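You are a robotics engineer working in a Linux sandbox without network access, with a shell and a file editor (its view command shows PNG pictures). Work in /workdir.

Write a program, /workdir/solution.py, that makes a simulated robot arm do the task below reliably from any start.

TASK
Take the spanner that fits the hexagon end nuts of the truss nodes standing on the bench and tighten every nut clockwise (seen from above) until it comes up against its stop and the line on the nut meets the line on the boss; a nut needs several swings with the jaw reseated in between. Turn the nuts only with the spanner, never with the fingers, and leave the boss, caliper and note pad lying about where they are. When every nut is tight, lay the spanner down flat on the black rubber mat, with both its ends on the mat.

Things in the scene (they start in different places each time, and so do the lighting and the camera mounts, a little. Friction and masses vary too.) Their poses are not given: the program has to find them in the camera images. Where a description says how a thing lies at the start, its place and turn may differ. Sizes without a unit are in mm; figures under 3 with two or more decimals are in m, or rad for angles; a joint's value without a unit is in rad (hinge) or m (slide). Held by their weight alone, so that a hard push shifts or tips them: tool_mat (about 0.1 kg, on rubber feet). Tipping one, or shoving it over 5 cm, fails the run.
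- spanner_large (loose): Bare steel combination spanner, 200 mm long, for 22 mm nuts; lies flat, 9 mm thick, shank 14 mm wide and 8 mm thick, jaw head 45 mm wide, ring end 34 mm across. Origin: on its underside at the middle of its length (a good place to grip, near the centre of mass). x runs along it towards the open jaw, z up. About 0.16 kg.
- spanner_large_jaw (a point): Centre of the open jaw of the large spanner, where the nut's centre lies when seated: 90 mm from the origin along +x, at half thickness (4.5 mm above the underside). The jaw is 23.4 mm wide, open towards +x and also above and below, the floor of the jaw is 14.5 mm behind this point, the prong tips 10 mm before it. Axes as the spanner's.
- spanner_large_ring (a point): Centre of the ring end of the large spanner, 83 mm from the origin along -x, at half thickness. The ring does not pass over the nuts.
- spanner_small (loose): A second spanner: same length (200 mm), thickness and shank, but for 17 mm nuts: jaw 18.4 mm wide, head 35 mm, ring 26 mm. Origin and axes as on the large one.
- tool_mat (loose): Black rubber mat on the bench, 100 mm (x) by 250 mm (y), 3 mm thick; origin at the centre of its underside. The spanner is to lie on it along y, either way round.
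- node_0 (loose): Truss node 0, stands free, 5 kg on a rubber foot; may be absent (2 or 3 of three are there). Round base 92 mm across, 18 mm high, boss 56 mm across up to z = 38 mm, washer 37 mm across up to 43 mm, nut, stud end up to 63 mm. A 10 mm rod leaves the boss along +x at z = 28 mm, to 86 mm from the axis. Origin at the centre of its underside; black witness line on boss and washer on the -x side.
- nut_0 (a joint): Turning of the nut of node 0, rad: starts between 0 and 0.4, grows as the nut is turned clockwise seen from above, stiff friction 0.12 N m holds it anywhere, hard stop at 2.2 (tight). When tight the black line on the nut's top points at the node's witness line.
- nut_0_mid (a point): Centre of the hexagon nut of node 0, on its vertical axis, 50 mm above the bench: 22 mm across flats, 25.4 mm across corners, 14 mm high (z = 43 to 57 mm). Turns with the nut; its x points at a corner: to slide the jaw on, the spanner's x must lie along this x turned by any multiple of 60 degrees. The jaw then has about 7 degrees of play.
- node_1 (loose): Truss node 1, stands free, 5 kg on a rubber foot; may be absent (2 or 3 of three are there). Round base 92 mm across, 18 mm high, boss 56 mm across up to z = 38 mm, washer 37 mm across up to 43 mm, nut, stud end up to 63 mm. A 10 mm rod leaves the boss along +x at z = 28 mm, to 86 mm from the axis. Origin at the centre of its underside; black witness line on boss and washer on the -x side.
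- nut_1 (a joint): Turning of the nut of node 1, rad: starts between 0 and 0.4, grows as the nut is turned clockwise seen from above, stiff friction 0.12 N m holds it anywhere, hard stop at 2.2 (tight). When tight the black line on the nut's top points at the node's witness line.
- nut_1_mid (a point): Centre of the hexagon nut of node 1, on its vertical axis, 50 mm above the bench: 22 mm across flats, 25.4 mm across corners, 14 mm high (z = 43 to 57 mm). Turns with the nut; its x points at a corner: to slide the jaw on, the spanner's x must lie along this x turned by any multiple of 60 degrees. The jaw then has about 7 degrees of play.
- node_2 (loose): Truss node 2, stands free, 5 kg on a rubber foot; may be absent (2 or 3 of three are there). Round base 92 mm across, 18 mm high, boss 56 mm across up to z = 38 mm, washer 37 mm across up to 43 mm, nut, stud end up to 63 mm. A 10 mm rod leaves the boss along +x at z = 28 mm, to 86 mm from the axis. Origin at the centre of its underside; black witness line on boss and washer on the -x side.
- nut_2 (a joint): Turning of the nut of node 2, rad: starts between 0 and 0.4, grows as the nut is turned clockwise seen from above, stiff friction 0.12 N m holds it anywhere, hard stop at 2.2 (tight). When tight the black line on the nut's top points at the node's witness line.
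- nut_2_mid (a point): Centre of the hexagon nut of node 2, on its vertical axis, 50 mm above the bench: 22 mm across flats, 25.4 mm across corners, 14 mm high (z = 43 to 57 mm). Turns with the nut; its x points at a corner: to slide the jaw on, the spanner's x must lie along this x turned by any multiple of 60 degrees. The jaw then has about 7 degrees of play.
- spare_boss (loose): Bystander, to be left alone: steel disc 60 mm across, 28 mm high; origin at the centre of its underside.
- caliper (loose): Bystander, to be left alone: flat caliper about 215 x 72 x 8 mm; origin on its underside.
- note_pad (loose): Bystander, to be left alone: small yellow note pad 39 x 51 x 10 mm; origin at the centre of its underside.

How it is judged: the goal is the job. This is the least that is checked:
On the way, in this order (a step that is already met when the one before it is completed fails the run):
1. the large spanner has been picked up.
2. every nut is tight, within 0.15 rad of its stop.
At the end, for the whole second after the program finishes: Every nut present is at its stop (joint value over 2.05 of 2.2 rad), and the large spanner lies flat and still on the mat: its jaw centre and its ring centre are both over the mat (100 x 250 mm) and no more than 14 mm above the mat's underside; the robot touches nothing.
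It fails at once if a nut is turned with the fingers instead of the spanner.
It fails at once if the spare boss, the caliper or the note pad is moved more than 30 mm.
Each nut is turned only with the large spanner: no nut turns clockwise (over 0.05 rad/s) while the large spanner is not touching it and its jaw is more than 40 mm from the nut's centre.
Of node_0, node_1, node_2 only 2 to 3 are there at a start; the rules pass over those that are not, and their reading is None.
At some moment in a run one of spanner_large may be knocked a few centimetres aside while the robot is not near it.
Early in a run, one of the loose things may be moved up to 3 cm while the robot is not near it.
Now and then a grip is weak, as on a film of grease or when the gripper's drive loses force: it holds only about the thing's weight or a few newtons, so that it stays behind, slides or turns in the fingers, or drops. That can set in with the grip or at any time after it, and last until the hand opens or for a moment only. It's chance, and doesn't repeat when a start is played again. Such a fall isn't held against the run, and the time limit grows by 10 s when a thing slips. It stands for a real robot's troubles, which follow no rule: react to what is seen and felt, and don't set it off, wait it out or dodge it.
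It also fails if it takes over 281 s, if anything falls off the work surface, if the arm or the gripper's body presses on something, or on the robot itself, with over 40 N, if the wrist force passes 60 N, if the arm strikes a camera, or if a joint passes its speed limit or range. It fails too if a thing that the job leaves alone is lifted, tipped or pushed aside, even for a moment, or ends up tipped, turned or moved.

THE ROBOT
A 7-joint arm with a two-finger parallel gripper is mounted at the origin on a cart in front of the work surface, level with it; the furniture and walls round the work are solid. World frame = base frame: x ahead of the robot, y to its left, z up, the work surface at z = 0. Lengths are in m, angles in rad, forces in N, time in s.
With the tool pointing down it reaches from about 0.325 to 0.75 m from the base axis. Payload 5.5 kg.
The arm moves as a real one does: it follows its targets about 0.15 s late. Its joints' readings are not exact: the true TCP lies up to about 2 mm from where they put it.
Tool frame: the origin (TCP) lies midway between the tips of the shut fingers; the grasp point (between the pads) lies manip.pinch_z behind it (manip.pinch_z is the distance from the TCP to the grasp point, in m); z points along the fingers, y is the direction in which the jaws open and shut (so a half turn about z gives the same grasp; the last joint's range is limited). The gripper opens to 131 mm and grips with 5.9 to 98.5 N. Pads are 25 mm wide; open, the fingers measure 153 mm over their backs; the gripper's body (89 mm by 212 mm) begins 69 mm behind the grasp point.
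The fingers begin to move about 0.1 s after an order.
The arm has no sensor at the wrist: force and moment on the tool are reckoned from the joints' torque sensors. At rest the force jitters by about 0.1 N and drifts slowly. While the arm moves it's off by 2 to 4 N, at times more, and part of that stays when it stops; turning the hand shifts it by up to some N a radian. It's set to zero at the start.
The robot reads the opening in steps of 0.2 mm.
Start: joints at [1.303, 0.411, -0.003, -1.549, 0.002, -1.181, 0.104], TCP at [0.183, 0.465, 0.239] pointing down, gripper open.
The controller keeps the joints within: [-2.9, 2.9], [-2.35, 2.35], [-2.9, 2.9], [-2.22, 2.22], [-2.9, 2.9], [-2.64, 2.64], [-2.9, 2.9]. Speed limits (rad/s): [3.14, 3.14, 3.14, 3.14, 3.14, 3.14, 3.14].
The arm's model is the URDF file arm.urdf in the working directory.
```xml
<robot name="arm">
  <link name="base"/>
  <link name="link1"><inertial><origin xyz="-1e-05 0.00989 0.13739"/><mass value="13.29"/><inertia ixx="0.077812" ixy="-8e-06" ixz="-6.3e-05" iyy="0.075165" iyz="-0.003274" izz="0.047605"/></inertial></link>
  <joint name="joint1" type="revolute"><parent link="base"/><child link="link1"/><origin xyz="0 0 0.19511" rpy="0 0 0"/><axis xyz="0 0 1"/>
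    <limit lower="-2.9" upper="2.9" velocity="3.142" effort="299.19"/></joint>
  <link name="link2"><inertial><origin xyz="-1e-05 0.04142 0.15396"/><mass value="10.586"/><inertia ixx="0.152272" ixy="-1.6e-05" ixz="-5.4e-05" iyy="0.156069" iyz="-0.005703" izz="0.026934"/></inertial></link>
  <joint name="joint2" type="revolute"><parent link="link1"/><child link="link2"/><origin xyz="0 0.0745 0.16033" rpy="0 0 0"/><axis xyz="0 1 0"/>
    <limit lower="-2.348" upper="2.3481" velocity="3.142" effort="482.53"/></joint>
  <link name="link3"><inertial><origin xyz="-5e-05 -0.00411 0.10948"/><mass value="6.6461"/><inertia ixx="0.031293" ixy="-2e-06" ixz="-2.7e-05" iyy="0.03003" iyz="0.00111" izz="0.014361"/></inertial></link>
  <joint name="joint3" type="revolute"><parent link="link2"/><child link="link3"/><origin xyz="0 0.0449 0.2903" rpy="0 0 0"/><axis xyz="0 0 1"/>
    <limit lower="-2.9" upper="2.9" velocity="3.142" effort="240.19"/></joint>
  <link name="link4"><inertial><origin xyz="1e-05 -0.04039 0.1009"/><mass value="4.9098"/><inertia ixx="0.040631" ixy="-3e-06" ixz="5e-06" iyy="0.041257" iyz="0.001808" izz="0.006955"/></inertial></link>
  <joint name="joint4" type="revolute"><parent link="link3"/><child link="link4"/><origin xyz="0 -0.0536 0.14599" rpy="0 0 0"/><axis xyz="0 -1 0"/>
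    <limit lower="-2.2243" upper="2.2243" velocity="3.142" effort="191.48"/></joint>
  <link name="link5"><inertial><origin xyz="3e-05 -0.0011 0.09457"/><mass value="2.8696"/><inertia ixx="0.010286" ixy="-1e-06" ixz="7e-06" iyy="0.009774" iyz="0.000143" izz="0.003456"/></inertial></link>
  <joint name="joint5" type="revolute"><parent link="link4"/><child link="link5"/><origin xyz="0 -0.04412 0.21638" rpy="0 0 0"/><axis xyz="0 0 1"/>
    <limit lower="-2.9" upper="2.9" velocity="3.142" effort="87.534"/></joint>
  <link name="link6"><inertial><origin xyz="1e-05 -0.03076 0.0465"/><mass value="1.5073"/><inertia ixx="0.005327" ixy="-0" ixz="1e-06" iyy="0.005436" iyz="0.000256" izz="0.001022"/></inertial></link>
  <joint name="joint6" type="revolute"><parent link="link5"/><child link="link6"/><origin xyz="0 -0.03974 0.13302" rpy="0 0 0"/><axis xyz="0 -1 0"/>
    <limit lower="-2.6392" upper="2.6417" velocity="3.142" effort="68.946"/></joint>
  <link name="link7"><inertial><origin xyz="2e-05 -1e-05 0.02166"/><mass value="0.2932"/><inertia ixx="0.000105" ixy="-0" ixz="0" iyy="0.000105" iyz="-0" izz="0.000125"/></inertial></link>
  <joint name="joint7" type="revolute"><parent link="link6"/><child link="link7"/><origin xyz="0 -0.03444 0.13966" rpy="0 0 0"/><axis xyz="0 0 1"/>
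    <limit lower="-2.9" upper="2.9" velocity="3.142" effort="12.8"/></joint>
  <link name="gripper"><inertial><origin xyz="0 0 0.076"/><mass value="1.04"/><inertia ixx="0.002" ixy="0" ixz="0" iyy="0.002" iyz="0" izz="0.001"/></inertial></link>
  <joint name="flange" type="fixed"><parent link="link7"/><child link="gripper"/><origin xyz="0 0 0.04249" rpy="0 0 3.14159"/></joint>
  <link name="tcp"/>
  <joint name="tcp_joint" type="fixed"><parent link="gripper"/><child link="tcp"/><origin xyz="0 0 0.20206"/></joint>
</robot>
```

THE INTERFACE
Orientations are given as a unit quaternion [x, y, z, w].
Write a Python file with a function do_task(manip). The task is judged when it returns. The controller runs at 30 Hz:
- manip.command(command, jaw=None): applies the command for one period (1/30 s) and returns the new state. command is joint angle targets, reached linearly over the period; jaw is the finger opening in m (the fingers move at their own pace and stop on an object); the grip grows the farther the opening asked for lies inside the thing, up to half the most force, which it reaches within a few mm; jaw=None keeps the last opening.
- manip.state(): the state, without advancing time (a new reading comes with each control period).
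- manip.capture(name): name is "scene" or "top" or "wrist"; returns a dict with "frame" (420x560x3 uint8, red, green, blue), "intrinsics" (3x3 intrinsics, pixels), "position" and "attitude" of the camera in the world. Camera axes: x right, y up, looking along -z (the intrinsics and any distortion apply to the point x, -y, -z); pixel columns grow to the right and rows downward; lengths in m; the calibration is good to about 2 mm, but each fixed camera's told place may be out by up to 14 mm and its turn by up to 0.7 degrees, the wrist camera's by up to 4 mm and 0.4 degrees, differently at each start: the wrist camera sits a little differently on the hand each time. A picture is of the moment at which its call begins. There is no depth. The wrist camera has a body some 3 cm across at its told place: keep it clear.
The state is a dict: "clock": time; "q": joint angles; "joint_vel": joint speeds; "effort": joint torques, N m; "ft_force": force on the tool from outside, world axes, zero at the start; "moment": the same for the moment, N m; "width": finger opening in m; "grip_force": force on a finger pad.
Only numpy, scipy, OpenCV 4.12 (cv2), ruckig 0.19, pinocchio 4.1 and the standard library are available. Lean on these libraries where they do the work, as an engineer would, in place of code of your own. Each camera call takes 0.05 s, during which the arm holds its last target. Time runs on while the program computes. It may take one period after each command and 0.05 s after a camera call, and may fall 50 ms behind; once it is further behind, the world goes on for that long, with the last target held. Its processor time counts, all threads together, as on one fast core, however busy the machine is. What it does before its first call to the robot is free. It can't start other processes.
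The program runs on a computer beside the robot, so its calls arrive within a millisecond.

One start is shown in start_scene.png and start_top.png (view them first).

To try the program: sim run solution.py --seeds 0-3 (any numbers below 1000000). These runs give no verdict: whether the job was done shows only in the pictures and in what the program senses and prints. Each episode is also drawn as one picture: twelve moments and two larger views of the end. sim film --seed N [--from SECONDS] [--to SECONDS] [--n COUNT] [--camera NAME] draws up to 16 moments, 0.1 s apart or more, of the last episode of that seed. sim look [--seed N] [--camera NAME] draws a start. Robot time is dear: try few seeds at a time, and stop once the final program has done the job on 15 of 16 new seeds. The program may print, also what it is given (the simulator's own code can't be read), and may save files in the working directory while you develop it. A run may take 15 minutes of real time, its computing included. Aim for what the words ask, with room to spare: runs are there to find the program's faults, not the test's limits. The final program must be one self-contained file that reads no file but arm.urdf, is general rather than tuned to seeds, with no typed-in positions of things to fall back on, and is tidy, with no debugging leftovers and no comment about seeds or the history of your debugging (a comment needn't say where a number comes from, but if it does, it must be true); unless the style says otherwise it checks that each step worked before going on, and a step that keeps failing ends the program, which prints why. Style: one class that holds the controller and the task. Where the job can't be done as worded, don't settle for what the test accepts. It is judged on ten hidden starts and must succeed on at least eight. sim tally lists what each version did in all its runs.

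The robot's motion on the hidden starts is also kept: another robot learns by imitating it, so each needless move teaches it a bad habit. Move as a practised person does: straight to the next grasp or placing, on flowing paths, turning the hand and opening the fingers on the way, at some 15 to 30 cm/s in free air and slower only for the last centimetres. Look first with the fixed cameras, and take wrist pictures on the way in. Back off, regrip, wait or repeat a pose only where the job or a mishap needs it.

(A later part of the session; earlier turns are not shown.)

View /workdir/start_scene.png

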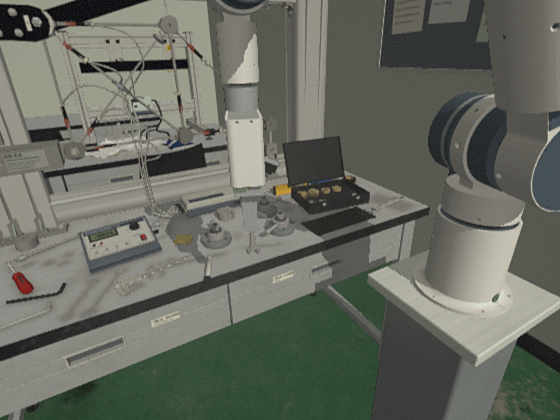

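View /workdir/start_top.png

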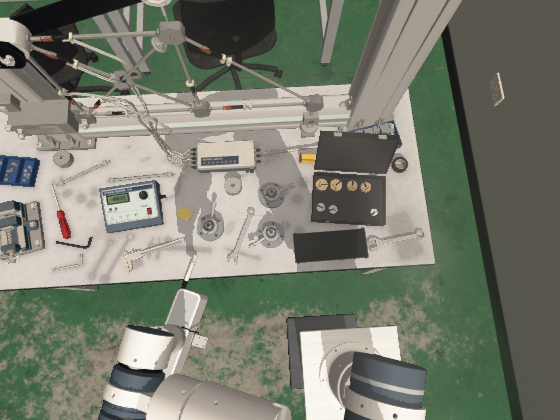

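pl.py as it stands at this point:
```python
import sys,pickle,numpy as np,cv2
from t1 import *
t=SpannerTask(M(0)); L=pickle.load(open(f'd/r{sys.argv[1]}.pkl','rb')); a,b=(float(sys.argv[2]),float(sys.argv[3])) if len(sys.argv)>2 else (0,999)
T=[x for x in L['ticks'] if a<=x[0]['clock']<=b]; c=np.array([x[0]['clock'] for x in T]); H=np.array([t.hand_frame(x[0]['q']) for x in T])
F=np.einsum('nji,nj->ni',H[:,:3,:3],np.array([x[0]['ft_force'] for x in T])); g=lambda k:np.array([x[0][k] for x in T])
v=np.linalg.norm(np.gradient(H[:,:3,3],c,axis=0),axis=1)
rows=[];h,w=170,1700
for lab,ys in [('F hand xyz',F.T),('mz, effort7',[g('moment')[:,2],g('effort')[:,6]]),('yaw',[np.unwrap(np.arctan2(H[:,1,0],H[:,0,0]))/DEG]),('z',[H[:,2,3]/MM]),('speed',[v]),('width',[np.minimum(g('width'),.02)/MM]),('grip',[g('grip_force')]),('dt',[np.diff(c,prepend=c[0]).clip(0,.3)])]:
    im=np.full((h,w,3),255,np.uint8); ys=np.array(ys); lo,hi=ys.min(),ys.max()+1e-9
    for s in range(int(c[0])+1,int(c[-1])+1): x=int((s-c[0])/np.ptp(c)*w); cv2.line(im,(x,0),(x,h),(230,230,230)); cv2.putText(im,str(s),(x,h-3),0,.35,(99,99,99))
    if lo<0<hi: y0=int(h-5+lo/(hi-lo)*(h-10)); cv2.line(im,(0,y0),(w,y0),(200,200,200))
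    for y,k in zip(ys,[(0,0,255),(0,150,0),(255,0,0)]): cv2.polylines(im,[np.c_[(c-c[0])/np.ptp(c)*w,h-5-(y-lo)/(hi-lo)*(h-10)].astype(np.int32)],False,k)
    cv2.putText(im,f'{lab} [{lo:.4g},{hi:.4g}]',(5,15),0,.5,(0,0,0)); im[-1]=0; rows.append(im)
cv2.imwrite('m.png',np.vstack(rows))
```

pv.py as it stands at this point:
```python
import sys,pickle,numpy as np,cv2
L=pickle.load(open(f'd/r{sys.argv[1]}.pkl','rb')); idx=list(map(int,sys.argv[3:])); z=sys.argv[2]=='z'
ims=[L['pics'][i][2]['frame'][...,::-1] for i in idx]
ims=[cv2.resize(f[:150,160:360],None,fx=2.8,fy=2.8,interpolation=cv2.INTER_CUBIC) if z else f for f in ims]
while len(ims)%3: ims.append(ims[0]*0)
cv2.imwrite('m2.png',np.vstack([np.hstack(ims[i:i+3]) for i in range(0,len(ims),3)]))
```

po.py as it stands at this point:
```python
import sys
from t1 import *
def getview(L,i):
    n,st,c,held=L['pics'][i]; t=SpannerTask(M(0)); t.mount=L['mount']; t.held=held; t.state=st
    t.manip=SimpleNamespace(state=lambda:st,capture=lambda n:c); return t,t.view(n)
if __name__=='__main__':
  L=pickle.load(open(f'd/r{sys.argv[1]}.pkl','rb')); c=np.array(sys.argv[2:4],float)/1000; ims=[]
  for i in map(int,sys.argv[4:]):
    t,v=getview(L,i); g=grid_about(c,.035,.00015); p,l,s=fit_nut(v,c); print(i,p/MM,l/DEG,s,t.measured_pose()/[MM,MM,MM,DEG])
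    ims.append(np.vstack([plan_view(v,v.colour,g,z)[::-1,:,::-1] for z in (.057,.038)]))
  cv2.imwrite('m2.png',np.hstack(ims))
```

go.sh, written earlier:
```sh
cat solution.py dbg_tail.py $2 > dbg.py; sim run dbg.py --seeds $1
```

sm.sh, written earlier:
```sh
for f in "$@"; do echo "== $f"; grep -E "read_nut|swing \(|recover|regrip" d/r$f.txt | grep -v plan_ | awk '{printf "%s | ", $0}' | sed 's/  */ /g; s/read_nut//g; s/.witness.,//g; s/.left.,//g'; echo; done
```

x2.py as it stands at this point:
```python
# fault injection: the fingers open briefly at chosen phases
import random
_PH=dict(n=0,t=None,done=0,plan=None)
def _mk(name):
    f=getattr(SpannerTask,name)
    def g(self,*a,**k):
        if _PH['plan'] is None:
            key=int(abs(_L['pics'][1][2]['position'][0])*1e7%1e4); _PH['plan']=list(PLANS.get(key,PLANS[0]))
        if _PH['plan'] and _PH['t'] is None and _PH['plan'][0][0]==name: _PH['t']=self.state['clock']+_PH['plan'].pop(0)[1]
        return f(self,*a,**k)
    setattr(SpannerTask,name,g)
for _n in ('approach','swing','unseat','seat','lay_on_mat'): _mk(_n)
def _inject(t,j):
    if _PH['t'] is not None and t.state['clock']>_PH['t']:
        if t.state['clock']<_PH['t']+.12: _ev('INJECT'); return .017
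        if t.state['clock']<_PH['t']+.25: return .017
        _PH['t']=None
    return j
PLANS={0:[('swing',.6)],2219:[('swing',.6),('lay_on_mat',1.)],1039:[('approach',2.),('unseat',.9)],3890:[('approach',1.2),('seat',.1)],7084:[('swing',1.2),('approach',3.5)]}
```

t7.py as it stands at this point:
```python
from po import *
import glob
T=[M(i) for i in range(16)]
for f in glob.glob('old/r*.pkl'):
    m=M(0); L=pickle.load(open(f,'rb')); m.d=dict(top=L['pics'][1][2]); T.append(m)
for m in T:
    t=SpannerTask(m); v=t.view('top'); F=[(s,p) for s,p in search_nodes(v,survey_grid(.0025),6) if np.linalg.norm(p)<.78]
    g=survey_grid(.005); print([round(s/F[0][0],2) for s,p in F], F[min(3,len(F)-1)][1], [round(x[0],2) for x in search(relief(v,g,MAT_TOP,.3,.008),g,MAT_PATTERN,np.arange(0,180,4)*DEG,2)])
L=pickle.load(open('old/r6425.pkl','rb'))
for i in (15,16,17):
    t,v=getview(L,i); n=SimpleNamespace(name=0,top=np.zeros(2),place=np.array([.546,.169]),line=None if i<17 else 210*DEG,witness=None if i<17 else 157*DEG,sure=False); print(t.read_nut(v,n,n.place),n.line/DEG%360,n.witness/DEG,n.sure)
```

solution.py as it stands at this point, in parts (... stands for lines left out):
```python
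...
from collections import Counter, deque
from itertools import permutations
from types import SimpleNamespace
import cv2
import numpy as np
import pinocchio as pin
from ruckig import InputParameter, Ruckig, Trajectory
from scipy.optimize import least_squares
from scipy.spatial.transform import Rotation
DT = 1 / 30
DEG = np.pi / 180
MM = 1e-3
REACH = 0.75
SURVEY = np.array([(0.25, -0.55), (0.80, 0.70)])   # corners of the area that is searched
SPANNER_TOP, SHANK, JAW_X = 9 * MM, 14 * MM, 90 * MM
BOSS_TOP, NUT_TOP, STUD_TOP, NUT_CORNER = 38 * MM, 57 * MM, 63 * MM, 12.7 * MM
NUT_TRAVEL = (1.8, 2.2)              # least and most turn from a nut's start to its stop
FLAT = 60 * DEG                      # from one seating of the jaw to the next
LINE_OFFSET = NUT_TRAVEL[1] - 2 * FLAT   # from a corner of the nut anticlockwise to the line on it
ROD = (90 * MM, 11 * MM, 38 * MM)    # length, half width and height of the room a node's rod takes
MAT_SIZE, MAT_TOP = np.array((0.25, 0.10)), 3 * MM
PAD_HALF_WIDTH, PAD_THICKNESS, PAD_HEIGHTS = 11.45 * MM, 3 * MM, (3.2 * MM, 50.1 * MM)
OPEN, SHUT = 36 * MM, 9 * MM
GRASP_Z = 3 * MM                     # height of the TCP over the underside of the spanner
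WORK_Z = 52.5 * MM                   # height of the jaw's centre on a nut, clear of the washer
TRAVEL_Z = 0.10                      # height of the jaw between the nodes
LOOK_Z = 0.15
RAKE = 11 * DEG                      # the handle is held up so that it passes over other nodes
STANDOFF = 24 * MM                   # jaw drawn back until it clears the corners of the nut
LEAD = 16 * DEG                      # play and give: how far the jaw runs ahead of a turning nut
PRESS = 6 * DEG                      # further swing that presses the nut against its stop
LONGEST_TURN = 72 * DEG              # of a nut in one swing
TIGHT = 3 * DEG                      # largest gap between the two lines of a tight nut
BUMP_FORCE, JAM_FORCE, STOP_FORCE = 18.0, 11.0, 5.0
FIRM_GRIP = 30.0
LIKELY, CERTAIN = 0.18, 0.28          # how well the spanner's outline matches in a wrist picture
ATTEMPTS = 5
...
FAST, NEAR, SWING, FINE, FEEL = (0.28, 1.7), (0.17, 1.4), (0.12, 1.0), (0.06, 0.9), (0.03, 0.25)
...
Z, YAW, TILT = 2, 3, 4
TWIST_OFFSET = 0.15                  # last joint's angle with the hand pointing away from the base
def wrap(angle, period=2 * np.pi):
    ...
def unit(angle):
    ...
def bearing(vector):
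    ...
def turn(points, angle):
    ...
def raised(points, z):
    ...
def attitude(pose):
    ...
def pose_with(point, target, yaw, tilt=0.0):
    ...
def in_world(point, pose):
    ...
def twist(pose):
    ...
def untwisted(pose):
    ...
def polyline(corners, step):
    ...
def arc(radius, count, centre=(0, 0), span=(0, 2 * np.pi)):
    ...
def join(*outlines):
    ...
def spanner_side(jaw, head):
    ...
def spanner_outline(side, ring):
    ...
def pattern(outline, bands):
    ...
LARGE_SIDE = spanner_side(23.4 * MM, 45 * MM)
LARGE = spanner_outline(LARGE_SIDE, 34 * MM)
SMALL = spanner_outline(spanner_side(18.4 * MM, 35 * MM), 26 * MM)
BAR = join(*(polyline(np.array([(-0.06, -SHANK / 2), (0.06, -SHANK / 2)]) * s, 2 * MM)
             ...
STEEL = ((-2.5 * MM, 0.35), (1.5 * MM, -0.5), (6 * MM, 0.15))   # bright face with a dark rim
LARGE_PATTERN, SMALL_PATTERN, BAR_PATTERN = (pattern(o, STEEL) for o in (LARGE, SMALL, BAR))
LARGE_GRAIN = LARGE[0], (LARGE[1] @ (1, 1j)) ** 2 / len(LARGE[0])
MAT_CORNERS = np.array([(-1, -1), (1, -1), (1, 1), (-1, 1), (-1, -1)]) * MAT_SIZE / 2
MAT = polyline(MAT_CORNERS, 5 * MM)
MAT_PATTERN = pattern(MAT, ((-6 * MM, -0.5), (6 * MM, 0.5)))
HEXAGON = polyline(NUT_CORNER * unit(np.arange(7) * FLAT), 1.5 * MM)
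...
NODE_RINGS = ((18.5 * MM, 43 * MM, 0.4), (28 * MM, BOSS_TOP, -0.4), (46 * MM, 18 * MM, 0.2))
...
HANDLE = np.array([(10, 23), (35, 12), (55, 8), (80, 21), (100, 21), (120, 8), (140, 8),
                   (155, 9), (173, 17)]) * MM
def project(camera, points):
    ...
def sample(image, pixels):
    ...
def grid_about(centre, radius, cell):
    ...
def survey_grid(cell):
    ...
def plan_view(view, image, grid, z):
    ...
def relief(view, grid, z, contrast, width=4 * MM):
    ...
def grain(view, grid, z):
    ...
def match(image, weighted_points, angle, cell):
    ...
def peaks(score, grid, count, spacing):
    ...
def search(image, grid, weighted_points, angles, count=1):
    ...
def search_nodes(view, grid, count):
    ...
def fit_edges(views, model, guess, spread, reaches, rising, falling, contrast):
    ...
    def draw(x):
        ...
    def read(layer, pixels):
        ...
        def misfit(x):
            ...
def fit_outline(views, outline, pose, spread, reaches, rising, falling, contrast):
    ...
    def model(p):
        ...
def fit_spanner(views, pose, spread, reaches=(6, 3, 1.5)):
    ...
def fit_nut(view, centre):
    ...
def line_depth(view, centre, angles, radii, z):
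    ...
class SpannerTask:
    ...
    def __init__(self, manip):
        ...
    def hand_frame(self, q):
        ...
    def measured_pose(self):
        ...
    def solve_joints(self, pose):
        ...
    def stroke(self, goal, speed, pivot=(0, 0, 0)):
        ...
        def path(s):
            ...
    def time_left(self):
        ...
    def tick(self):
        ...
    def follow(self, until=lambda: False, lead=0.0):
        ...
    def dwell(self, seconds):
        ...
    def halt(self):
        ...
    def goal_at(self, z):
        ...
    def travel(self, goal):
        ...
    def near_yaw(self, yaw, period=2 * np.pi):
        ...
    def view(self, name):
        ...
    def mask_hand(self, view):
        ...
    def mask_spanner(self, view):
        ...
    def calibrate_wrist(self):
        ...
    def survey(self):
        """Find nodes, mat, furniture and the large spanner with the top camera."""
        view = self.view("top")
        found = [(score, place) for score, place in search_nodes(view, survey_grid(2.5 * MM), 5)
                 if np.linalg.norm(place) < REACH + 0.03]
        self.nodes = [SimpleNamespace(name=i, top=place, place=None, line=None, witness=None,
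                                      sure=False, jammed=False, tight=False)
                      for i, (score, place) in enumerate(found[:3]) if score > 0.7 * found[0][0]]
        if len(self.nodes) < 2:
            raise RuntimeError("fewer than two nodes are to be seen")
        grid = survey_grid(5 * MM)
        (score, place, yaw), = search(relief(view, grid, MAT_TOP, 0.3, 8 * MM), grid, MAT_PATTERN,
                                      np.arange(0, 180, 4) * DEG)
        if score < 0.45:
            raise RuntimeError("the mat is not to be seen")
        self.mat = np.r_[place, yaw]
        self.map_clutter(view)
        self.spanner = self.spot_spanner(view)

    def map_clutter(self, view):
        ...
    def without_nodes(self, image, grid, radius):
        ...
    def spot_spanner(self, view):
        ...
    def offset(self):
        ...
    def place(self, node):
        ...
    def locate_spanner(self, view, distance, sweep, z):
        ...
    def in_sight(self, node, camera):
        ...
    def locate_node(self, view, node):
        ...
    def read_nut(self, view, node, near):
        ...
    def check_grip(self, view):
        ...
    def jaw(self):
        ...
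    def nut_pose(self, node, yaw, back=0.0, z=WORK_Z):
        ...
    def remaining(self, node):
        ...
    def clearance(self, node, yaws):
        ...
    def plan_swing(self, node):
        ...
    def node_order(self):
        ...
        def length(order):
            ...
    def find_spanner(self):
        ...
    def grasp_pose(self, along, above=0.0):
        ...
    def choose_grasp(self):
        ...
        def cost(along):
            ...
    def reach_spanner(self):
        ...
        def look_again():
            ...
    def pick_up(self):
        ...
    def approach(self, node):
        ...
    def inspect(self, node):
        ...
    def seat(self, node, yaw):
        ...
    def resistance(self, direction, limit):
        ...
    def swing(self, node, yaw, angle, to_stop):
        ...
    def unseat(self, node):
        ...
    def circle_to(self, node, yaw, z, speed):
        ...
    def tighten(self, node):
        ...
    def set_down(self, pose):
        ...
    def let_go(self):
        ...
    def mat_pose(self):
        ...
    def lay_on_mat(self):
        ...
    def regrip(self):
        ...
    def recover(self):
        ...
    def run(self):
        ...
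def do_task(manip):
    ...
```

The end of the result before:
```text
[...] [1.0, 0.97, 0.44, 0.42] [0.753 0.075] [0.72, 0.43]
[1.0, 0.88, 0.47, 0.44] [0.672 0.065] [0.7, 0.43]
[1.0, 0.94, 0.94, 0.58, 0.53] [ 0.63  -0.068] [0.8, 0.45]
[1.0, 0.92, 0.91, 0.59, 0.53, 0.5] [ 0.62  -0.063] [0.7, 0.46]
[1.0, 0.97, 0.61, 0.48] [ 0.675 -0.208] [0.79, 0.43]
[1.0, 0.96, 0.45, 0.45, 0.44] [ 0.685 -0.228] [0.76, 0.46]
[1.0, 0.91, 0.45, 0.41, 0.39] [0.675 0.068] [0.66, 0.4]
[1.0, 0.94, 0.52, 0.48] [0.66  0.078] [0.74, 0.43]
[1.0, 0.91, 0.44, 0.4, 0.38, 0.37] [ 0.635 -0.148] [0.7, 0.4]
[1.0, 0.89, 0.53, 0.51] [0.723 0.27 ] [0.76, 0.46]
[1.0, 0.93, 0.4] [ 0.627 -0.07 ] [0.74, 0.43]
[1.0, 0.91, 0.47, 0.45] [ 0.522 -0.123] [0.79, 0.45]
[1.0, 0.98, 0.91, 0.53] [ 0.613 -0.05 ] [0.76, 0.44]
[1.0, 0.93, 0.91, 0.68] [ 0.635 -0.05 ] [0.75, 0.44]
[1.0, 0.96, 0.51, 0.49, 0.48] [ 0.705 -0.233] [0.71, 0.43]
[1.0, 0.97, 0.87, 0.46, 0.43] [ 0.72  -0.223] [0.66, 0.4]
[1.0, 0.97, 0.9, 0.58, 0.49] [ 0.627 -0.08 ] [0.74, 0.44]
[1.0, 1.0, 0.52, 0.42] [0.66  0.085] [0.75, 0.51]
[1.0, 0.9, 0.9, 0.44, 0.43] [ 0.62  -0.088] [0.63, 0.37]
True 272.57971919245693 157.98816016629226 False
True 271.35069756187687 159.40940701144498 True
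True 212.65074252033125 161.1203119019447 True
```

```bash
cd /workdir; python - <<'E'
s=open('solution.py').read()
a='''        found = [(score, place) for score, place in search_nodes(view, survey_grid(2.5 * MM), 5)
                 if np.linalg.norm(place) < REACH + 0.03]
'''
b='''
        def on_bare_bench(place):
            around = project(view.camera, raised(place + arc(0.055, 24)[0], 0))
            return sample(view.dark, around[None]).mean() < 0.6

        found = [(score, place) for score, place in search_nodes(view, survey_grid(2.5 * MM), 6)
                 if np.linalg.norm(place) < REACH + 0.03 and on_bare_bench(place)]
'''
assert a in s; open('solution.py','w').write(s.replace(a,b))
x=open('x2.py').read()
x=x[:x.index('def _inject')]+'''def _inject(t,j):
    if _PH['t'] is not None and t.state['clock']>_PH['t']:
        if j==OPEN: _PH['t']=None
        else:
            if not _PH['done']: _ev('INJECT'); _PH['done']=1
            return WEAK
    return j
WEAK=.01365
PLANS={0:[('swing',.6)],6425:[('approach',1.)],5715:[('swing',.5)],4610:[('approach',0.05),('unseat',1.)]}
'''
open('x3.py','w').write(x)
E
rm -f d/r*; sh go.sh 100-102 x3.py; sh go.sh 106-109; sh sm.sh $(ls d/r*.txt | sed 's/d.r//;s/.txt//')
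```

```text
seed 100: ran (50.73 s, 1.17 s of it while the program computed)
  peaks (forces smoothed over 0.04 s; joint_speed as a share of its limit): {'wrist_N': 9.76, 'joint_speed': 0.58}
  printed:
    At 6.7 s: the grip has gone weak.
    Done: 3 nuts are tight and the spanner lies on the mat.
    LOG 6425
seed 101: ran (45.17 s, 1.12 s of it while the program computed)
  peaks (forces smoothed over 0.04 s; joint_speed as a share of its limit): {'wrist_N': 9.92, 'joint_speed': 0.57}
  printed:
    At 10.7 s: the grip has gone weak.
    Done: 2 nuts are tight and the spanner lies on the mat.
    LOG 5715
seed 102: ran (51.31 s, 1.12 s of it while the program computed)
  peaks (forces smoothed over 0.04 s; joint_speed as a share of its limit): {'wrist_N': 10.02, 'joint_speed': 0.49}
  printed:
    At 5.0 s: the grip has gone weak.
    At 13.8 s: the grip has gone weak.
    Done: 3 nuts are tight and the spanner lies on the mat.
    LOG 4610
seed 100 drawn, picture: /workdir/pics/film_42_100.png
seed 101 drawn, picture: /workdir/pics/film_42_101.png
seed 102 drawn, picture: /workdir/pics/film_42_102.png
3 run
seed 106: ran (42.14 s, 1.09 s of it while the program computed)
  peaks (forces smoothed over 0.04 s; joint_speed as a share of its limit): {'wrist_N': 9.42, 'joint_speed': 0.5}
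  printed:
    Done: 3 nuts are tight and the spanner lies on the mat.
    LOG 540
seed 107: ran (6.87 s, 1.03 s of it while the program computed)
  peaks (forces smoothed over 0.04 s; joint_speed as a share of its limit): {'wrist_N': 59.99, 'joint_speed': 0.43}
  printed:
    At 4.3 s: the hand bumped into something.
    At 4.3 s: the hand bumped into something.
    At 5.1 s: the hand bumped into something.
    At 5.1 s: the hand bumped into something.
    At 5.6 s: the hand bumped into something.
    Giving up after 5 times: the hand bumped into something.
    LOG 4138
seed 108: ran (39.03 s, 0.99 s of it while the program computed)
  peaks (forces smoothed over 0.04 s; joint_speed as a share of its limit): {'wrist_N': 10.63, 'joint_speed': 0.68}
  printed:
    Done: 2 nuts are tight and the spanner lies on the mat.
    LOG 3442
seed 109: ran (46.08 s, 0.99 s of it while the program computed)
  peaks (forces smoothed over 0.04 s; joint_speed as a share of its limit): {'wrist_N': 10.22, 'joint_speed': 0.59}
  printed:
    Done: 3 nuts are tight and the spanner lies on the mat.
    LOG 5078
seed 106 drawn, picture: /workdir/pics/film_46_106.png
seed 107 drawn, picture: /workdir/pics/film_46_107.png
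seed 108 drawn, picture: /workdir/pics/film_46_108.png
seed 109 drawn, picture: /workdir/pics/film_46_109.png
4 run
== 3442
 9.59  (1,  116.0,  -85.9, True) | 10.66  (1,  116.0,  -85.7, True) | 12.88 swing (False, 'lead', 15.8) | 14.74  (1,  67.1,  -85.7, True) | 18.06 swing (True, 'lead', 21.9) | 18.86  (1,  0.0,  -85.4, True) | 20.96  (0,  114.6,  -74.8, False) | 22.06  (0,  122.4,  -82.2, True) | 24.27 swing (False, 'lead', 16.0) | 26.14  (0,  72.3,  -82.2, True) | 28.16 swing (False, 'lead', 15.9) | 30.02  (0,  32.5,  -82.2, True) | 32.67 swing (True, 'lead', 21.9) | 33.48  (0,  0.2,  -82.1, True) | 
== 4138
 3.12  (0,  114.5,  -96.9, True) | 4.27 recover | 4.30 recover | 5.08 recover | 5.12 recover | 
== 4610
 2.77  (1,  107.3,  -67.0, True) | 5.01 recover | 5.01 regrip | 9.43  (1,  107.7,  -67.1, True) | 10.09  (1,  108.5,  -67.9, True) | 12.47 swing (False, 'lead', 16.0) | 13.54  (1,  50.8,  -67.2, True) | 13.82 recover | 13.82 regrip | 19.71  (1,  51.4,  -67.4, True) | 20.38  (1,  51.2,  -67.4, True) | 23.36 swing (True, 'lead', 21.9) | 24.16  (1,  0.0,  -67.2, True) | 25.62  (2,  113.4,  102.5, True) | 26.86  (2,  113.3,  102.8, True) | 29.24 swing (False, 'lead', 15.9) | 31.11  (2,  55.0,  102.7, True) | 34.29 swing (True, 'lead', 21.9) | 35.09  (2,  0.1,  102.6, True) | 36.56  (0,  104.6,  97.9, True) | 37.79  (0,  105.0,  97.5, True) | 40.01 swing (False, 'lead', 15.9) | 41.88  (0,  56.2,  97.5, True) | 45.06 swing (True, 'lead', 21.9) | 45.86  (0,  0.3,  97.5, True) | 
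== 5078
 8.49  (1,  108.8,  121.5, True) | 9.79  (1,  108.8,  121.5, True) | 11.81 swing (False, 'lead', 15.9) | 13.68  (1,  68.9,  121.5, True) | 16.96 swing (True, 'lead', 21.8) | 17.76  (1,  0.3,  121.5, True) | 19.89  (0,  120.4,  4.9, True) | 20.79  (0,  120.8,  4.7, True) | 23.18 swing (False, 'lead', 15.5) | 25.04  (0,  61.8,  4.8, True) | 28.29 swing (True, 'lead', 21.8) | 29.09  (0,  0.0,  5.0, True) | 30.82  (2,  110.7,  50.0, True) | 31.89  (2,  110.6,  50.1, True) | 34.27 swing (False, 'lead', 15.7) | 36.14  (2,  52.7,  50.2, True) | 39.29 swing (True, 'lead', 22.0) | 40.09  (2,  0.7,  49.9, True) | 
== 540
 2.88  False | 2.91  (2,  103.9,  54.4, True) | 6.26  (2,  103.1,  54.0, True) | 6.92  (2,  103.5,  54.2, True) | 9.14 swing (False, 'lead', 16.2) | 11.01  (2,  52.3,  54.0, True) | 14.09 swing (True, 'lead', 21.2) | 14.89  (2,  0.0,  54.0, True) | 17.02  (1,  118.4,  -174.6, True) | 17.69  (1,  119.0,  -174.6, True) | 20.07 swing (False, 'lead', 16.3) | 21.94  (1,  59.9,  -174.6, True) | 25.16 swing (True, 'lead', 22.3) | 25.96  (1,  0.7,  -174.9, True) | 27.66  (0,  121.5,  177.5, True) | 28.32  (0,  121.7,  177.4, True) | 30.71 swing (False, 'lead', 16.1) | 32.58  (0,  62.6,  177.4, True) | 35.83 swing (True, 'lead', 22.1) | 36.62  (0,  0.7,  176.9, True) | 
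== 5715
 8.52  (0,  114.6,  -98.2, False) | 9.18  (0,  114.6,  -98.1, True) | 10.70 recover | 11.20 regrip | 19.58  (0,  94.8,  -98.1, True) | 20.58  (0,  94.9,  -98.1, True) | 22.60 swing (False, 'lead', 16.2) | 24.47  (0,  58.3,  -99.1, True) | 27.75 swing (True, 'lead', 22.2) | 28.55  (0,  0.0,  -97.9, True) | 30.58  (1,  105.4,  -99.9, True) | 31.28  (1,  105.4,  -99.9, True) | 33.50 swing (False, 'lead', 16.2) | 35.37  (1,  59.3,  -100.0, True) | 38.72 swing (True, 'lead', 22.3) | 39.52  (1,  0.0,  -99.7, True) | 
== 6425
 3.48  False | 3.52  False | 6.72 recover | 6.72 regrip | 13.33  False | 13.85  (2,  111.3,  159.1, True) | 15.15  (2,  111.0,  159.1, True) | 17.17 swing (False, 'lead', 15.9) | 19.03  (2,  72.0,  159.4, True) | 22.48 swing (True, 'lead', 21.9) | 23.28  (2,  0.7,  158.9, True) | 25.25  False | 25.73  (1,  112.6,  -161.3, True) | 26.50  (1,  111.1,  -161.3, True) | 28.98 swing (False, 'lead', 15.9) | 30.85  (1,  52.2,  -160.9, True) | 33.97 swing (True, 'lead', 21.9) | 34.77  (1,  0.0,  -160.9, True) | 36.27  False | 36.58  (0,  112.2,  159.7, True) | 37.25  (0,  111.7,  159.7, True) | 39.63 swing (False, 'lead', 16.0) | 41.50  (0,  51.4,  160.7, True) | 44.52 swing (True, 'lead', 22.0) | 45.32  (0,  1.5,  158.4, True) |
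```

```bash
cd /workdir; cp d/r4138.* old/; cat d/r4138.txt; python pl.py 4138 2.5 6; python pv.py 4138 f 2 3 4; python - <<'E'
import pickle,numpy as np
np.set_printoptions(precision=2,suppress=True)
L=pickle.load(open('d/r4138.pkl','rb')); print(L['mount'][:3,3]*1000)
for s,p,q in L['ticks']:
    if 3.8<s['clock']<4.5: print(round(s['clock'],2),p[:3]*1000,s['ft_force'],round(s['width']*1000,1),round(s['grip_force'],1))
E
grep -h -A1 "pic 4 " old/r*.txt d/r*.txt | grep fit_sp
```

View /workdir/m2.png

View /workdir/m.png

```text
  0.00 pic 0 wrist
  0.00 pic 1 top
  0.00     search_nodes [0.51, 0.47, 0.22, 0.21, 0.21, 0.2]
  0.00 pick_up
  3.00 pic 2 wrist
  3.08     fit_spanner (array([492.97, 226.65, 135.27,   9.  ,   0.  ]), 0.86)
  3.08    locate_spanner 0.53
  3.08     search_nodes [0.48]
  3.12     fit_nut (array([485.79, 392.49]), 11.6, 0.98)
  3.12    read_nut (0, 'left', 114.5, 'witness', -96.9, True)
  4.05 pic 3 wrist
  4.05     fit_spanner (array([492.87, 226.49, 135.06,  10.08,   0.  ]), 0.73)
  4.27 recover
  4.30 recover
  4.57 pick_up
  4.57 pic 4 wrist
  4.65     fit_spanner (array([492.73, 226.5 , 134.92,  10.29,   0.  ]), 0.69)
  4.65    locate_spanner 0.39
  5.08 recover
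  5.12 recover
  5.38 pick_up
  5.38 pic 5 wrist
  5.47     fit_spanner (array([493.33, 227.07, 135.39,  10.91,   0.  ]), 0.88)
  5.47    locate_spanner 0.57
[ 0.11  1.32 -2.2 ]
3.82 [492.97 226.65  77.2 ] [2.73 3.87 3.09] 36.0 0.0
3.85 [492.97 226.65  71.53] [4.13 4.18 2.64] 36.0 0.0
3.88 [492.97 226.65  65.87] [3.62 3.99 2.55] 36.0 0.0
3.92 [492.97 226.65  60.21] [3.38 3.5  2.47] 36.0 0.0
3.95 [492.97 226.65  54.55] [4.03 3.36 2.21] 36.0 0.0
3.98 [492.97 226.65  48.89] [4.14 3.97 1.85] 36.0 0.0
4.02 [492.97 226.65  43.33] [3.63 3.82 2.1 ] 36.0 0.0
4.05 [492.97 226.65  37.97] [3.34 3.77 2.42] 36.0 0.0
4.13 [492.97 226.65  32.9 ] [3.51 4.06 0.85] 36.0 0.0
4.17 [492.97 226.65  28.14] [ 2.36  3.7  -0.01] 36.0 0.0
4.2 [492.96 226.65  23.7 ] [1.51 2.78 0.52] 36.0 0.0
4.23 [492.96 226.64  19.57] [1.73 2.88 2.42] 36.0 0.0
4.27 [492.95 226.62  15.85] [-11.55   1.51  48.32] 36.0 23.5
4.3 [494.47 227.4   34.39] [-19.16   1.66  62.77] 35.9 30.2
4.33 [493.99 227.18  32.53] [-22.21  -0.63  67.76] 35.9 33.3
4.37 [493.99 227.18  32.53] [-2.56 -0.18 33.85] 35.9 18.0
4.4 [493.99 227.18  32.53] [ 0.3   4.62 23.59] 35.9 12.4
4.43 [493.99 227.18  32.53] [-8.19 -0.09 50.93] 35.9 25.9
4.47 [493.99 227.18  32.53] [-6.7  -3.13 54.46] 35.9 26.4
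  5.84     fit_spanner (array([ 0.16, -0.19,  0.2 ,  7.46,  0.  ]), 0.84)
  6.64     fit_spanner (array([491.62, 299.04, 264.1 ,  10.  ,   0.  ]), 0.66)
  4.17     fit_spanner (array([406.17, 355.81,  93.88,   9.6 ,   0.  ]), 0.82)
  4.65     fit_spanner (array([492.73, 226.5 , 134.92,  10.29,   0.  ]), 0.69)
  4.54     fit_spanner (array([-0.24,  0.48, -0.34,  7.46,  0.  ]), 0.69)
  5.32     fit_spanner (array([-0.1 , -0.15,  0.09,  7.25,  0.  ]), 0.7)
  8.64     fit_spanner (array([425.39, 279.51,  98.96,   9.17,   0.  ]), 0.57)
  5.29     fit_spanner (array([ 0.01, -0.15,  0.05,  7.47,  0.  ]), 0.74)
  6.07     fit_spanner (array([ 0.06, -0.15,  0.09,  7.3 ,  0.  ]), 0.87)
  6.07     fit_spanner (array([-0.13,  0.53, -0.2 ,  7.15,  0.  ]), 0.69)
  4.62     fit_spanner (array([ 0.8 , -0.61,  0.55,  6.97,  0.  ]), 0.74)
  6.16     fit_spanner (array([ 0.49, -0.  , -0.08,  8.02,  0.  ]), 0.73)
  4.65     fit_spanner (array([492.73, 226.5 , 134.92,  10.29,   0.  ]), 0.69)
  4.62     fit_spanner (array([-0.21,  0.54, -0.38,  7.39,  0.  ]), 0.7)
  6.09     fit_spanner (array([-0.48, -0.42,  0.32,  7.84,  0.  ]), 0.71)
  4.72     fit_spanner (array([-15.07,   0.47,  -0.14,   7.72,   0.  ]), 0.59)
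  5.45     fit_spanner (array([ 0.29,  0.04, -0.01,  7.68,  0.  ]), 0.71)
  5.40     fit_spanner (array([ 0.38, -0.03, -0.05,  7.55,  0.  ]), 0.73)
```

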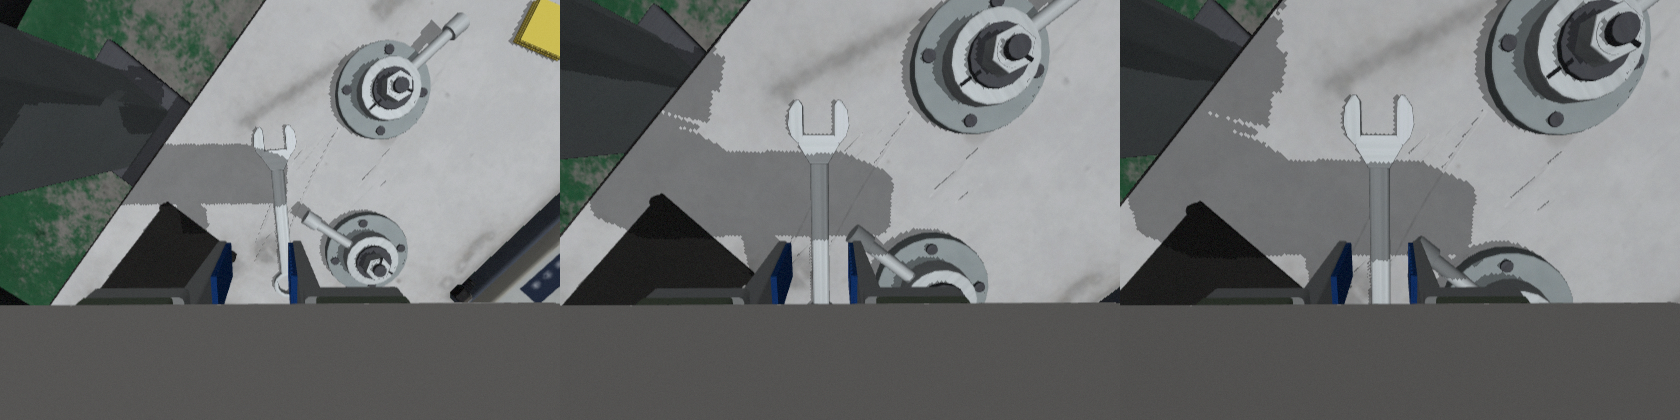

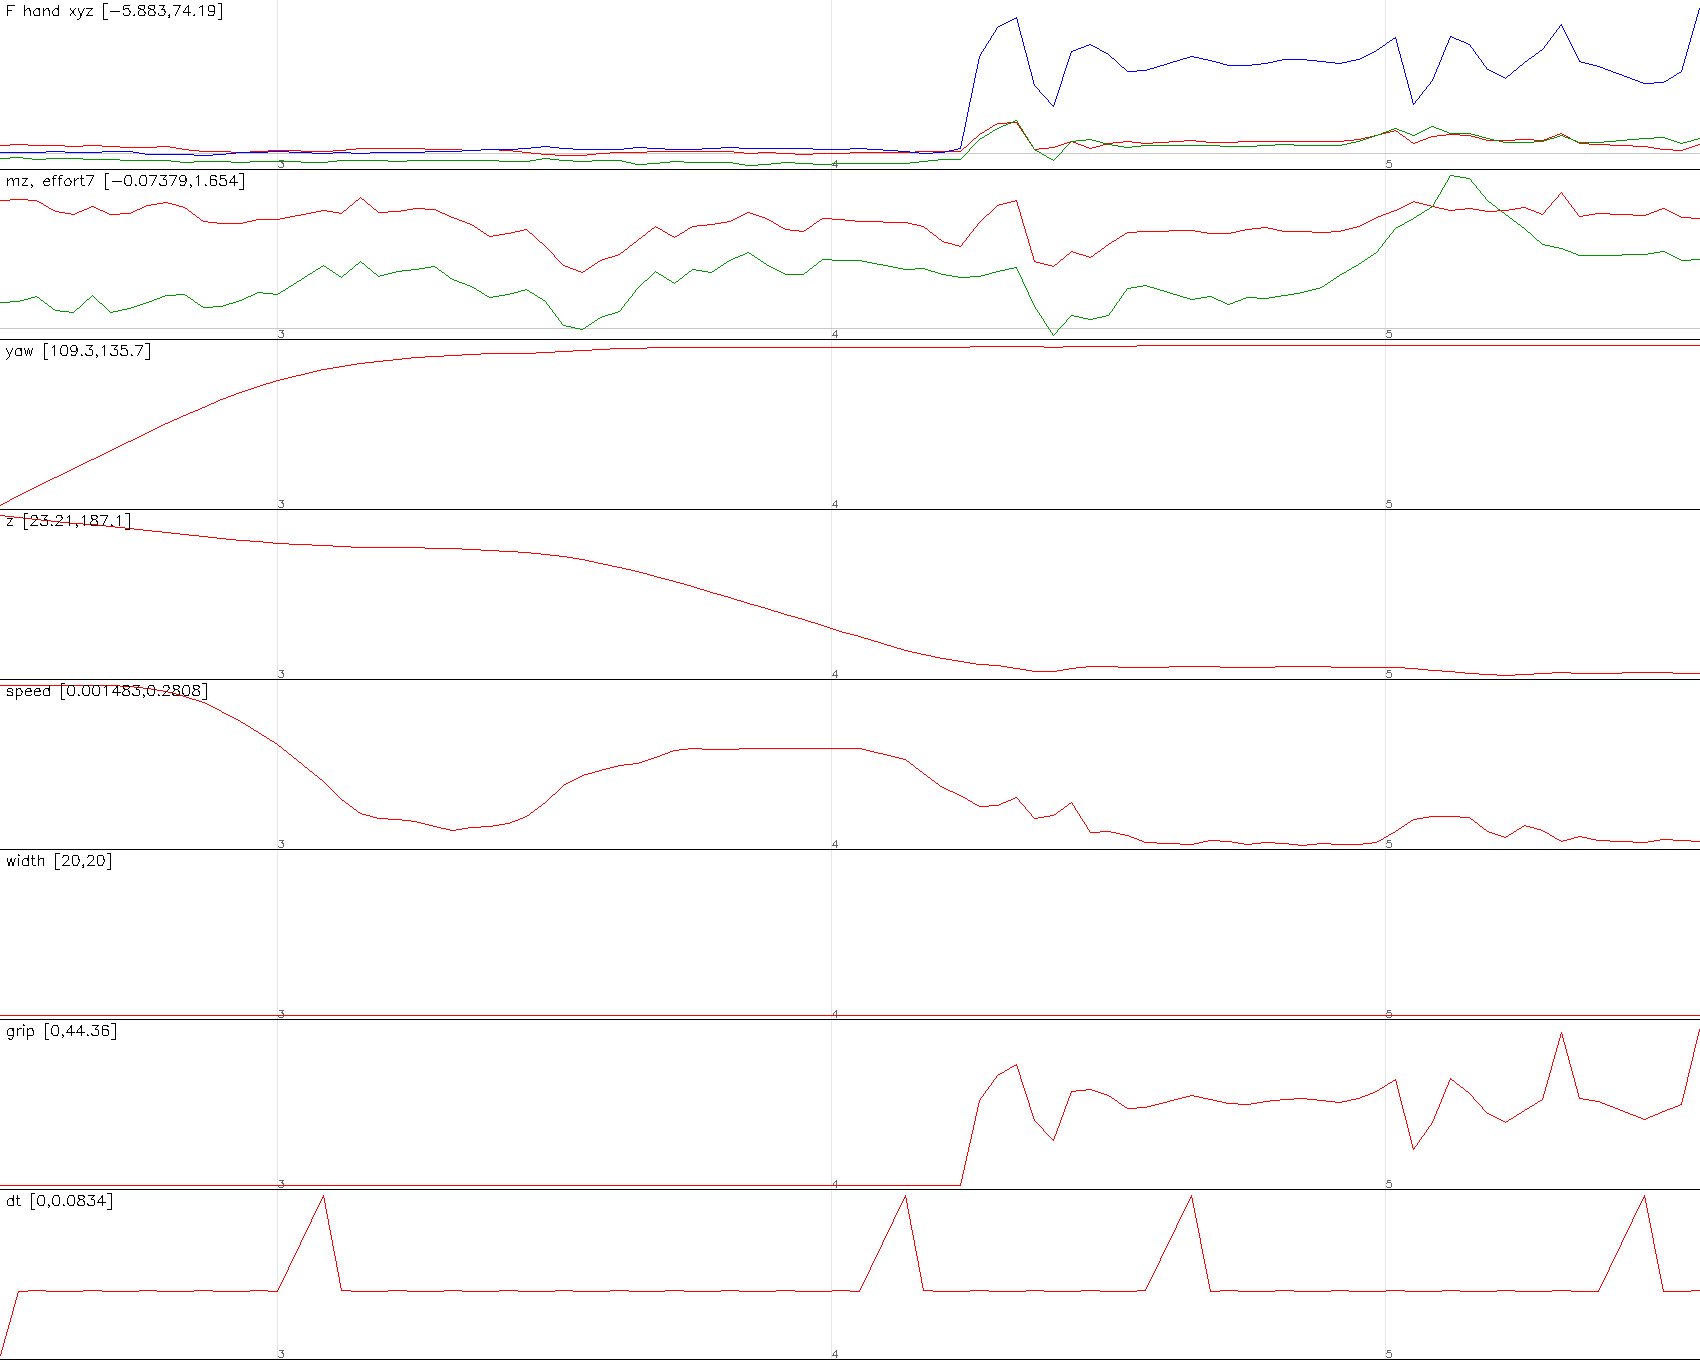

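```bash
cd /workdir; cp d/r*.pkl d/r*.txt old/; cat > t8.py <<'E'
from po import *
import glob,re
ROD_P=pattern(join(polyline([(.03,-.005),(.086,-.005)],2*MM),polyline([(.086,.005),(.03,.005)],2*MM)),((-4*MM,.5),(1.5*MM,-.5)))
def rod(v,place):
    g=grid_about(place,.1,1.5*MM); im=relief(v,g,.03,.1); A=np.arange(0,360,2)*DEG
    P=np.array([turn(ROD_P[0],a) for a in A])+place; sc=sample(im,(P-g.origin)/g.cell)@ROD_P[1]
    k=sc.argmax(); return A[k],sc[k],sc[np.abs(wrap(A-A[k]))>.3].max()
BOSS=pattern(arc(.03,48),STEEL); BOSS=(np.vstack([BOSS[0],arc(2*MM,4)[0]]),np.r_[BOSS[1],[-.05]*4])
ims=[]
for f in sorted(glob.glob('old/r*.pkl')):
    L=pickle.load(open(f,'rb')); txt=open(f[:-3]+'txt').read(); m=M(0); m.d=dict(top=L['pics'][1][2]); t=SpannerTask(m); t.spot_spanner=lambda v:0; t.survey(); v=t.view('top')
    W={int(a):float(b) for a,b in re.findall(r"read_nut \((\d), 'left', \S+ 'witness', (\S+), True",txt)}
    out=[]
    for n in t.nodes:
        a,s,s2=rod(v,n.top); out.append((round(wrap(a+np.pi-W.get(n.name,np.nan)*DEG)/DEG,1),round(s,2),round(s2,2)))
    g=survey_grid(2.5*MM); im=relief(v,g,.028,.06)*(plan_view(v,cv2.dilate(v.dark,np.ones((3,3))),g,.028)==0); im=t.without_nodes(im,g,.045)
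    B=search(im,g,BOSS,[0],3); print(f,np.array(out).tolist(),[(round(b[0],2),b[1]) for b in B])
L=pickle.load(open('old/r4138.pkl','rb')); t,v=getview(L,2); (s,p),=search_nodes(v,grid_about((.58,.25),.1,.002),1); a=rod(v,p); print(s,p,a,turn(p+.086*unit(a[0])-(.493,.2266),-135*DEG))
E
python t8.py
```

```text
old/r1039.pkl [[-1.1, 0.59, 0.27], [-1.2, 0.44, 0.33], [0.4, 0.46, 0.26]] [(0.28, array([0.785, 0.593])), (0.27, array([0.52 , 0.367])), (0.24, array([0.755, 0.147]))]
old/r2219.pkl [[-1.8, 0.52, 0.36], [0.2, 0.51, 0.11]] [(0.36, array([0.713, 0.208])), (0.28, array([0.688, 0.695])), (0.27, array([0.785, 0.58 ]))]
old/r3442.pkl [[-1.9, 0.7, 0.21], [-0.6, 0.65, 0.24]] [(0.32, array([0.71 , 0.203])), (0.29, array([0.78 , 0.547])), (0.27, array([ 0.39 , -0.263]))]
old/r3890.pkl [[-1.0, 0.58, 0.29], [-2.5, 0.69, 0.14]] [(0.27, array([0.795, 0.565])), (0.26, array([0.422, 0.49 ])), (0.26, array([0.39 , 0.427]))]
old/r4138.pkl [[-1.1, 0.54, 0.24], [nan, 0.54, 0.13]] [(0.3, array([0.435, 0.277])), (0.27, array([0.505, 0.227])), (0.25, array([0.78 , 0.535]))]
old/r4610.pkl [[2.5, 0.41, 0.24], [-2.8, 0.36, 0.11], [1.4, 0.41, 0.26]] [(0.45, array([0.7  , 0.198])), (0.29, array([0.583, 0.657])), (0.27, array([0.777, 0.542]))]
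old/r5078.pkl [[1.0, 0.67, 0.14], [0.5, 0.76, 0.13], [2.1, 0.55, 0.17]] [(0.25, array([0.528, 0.277])), (0.24, array([0.468, 0.615])), (0.24, array([ 0.405, -0.13 ]))]
old/r540.pkl [[-0.9, 0.24, 0.14], [-1.1, 0.55, 0.15], [-2.0, 0.54, 0.2]] [(0.33, array([0.758, 0.573])), (0.3, array([0.495, 0.405])), (0.28, array([0.767, 0.52 ]))]
old/r5715.pkl [[-0.1, 0.7, 0.09], [-2.3, 0.66, 0.33]] [(0.29, array([0.75, 0.53])), (0.26, array([0.758, 0.58 ])), (0.25, array([0.767, 0.137]))]
old/r5796.pkl [[-1.2, 0.56, 0.12], [0.3, 0.38, 0.12]] [(0.25, array([0.682, 0.242])), (0.24, array([0.77 , 0.595])), (0.23, array([0.748, 0.152]))]
old/r6425.pkl [[1.6, 0.58, 0.25], [-1.1, 0.54, 0.13], [1.1, 0.48, 0.16]] [(0.42, array([0.665, 0.213])), (0.3, array([0.562, 0.623])), (0.28, array([0.78 , 0.567]))]
old/r7084.pkl [[-0.4, 0.67, 0.13], [-1.0, 0.63, 0.11], [0.4, 0.55, 0.16]] [(0.34, array([0.758, 0.573])), (0.3, array([0.497, 0.302])), (0.29, array([ 0.378, -0.263]))]
old/r762.pkl [[0.9, 0.7, 0.09], [-1.9, 0.73, 0.19]] [(0.34, array([0.758, 0.607])), (0.27, array([0.568, 0.267])), (0.25, array([ 0.43 , -0.078]))]
old/r8365.pkl [[-0.2, 0.66, 0.19], [-0.6, 0.63, 0.12], [1.1, 0.6, 0.18]] [(0.29, array([0.767, 0.59 ])), (0.28, array([0.512, 0.367])), (0.24, array([0.49, 0.22]))]
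0.4882354140281677 [0.59  0.258] (np.float64(3.2812189937493397), np.float64(0.586420979005871), np.float64(0.108454796537343)) [ 0.005 -0.022]
```

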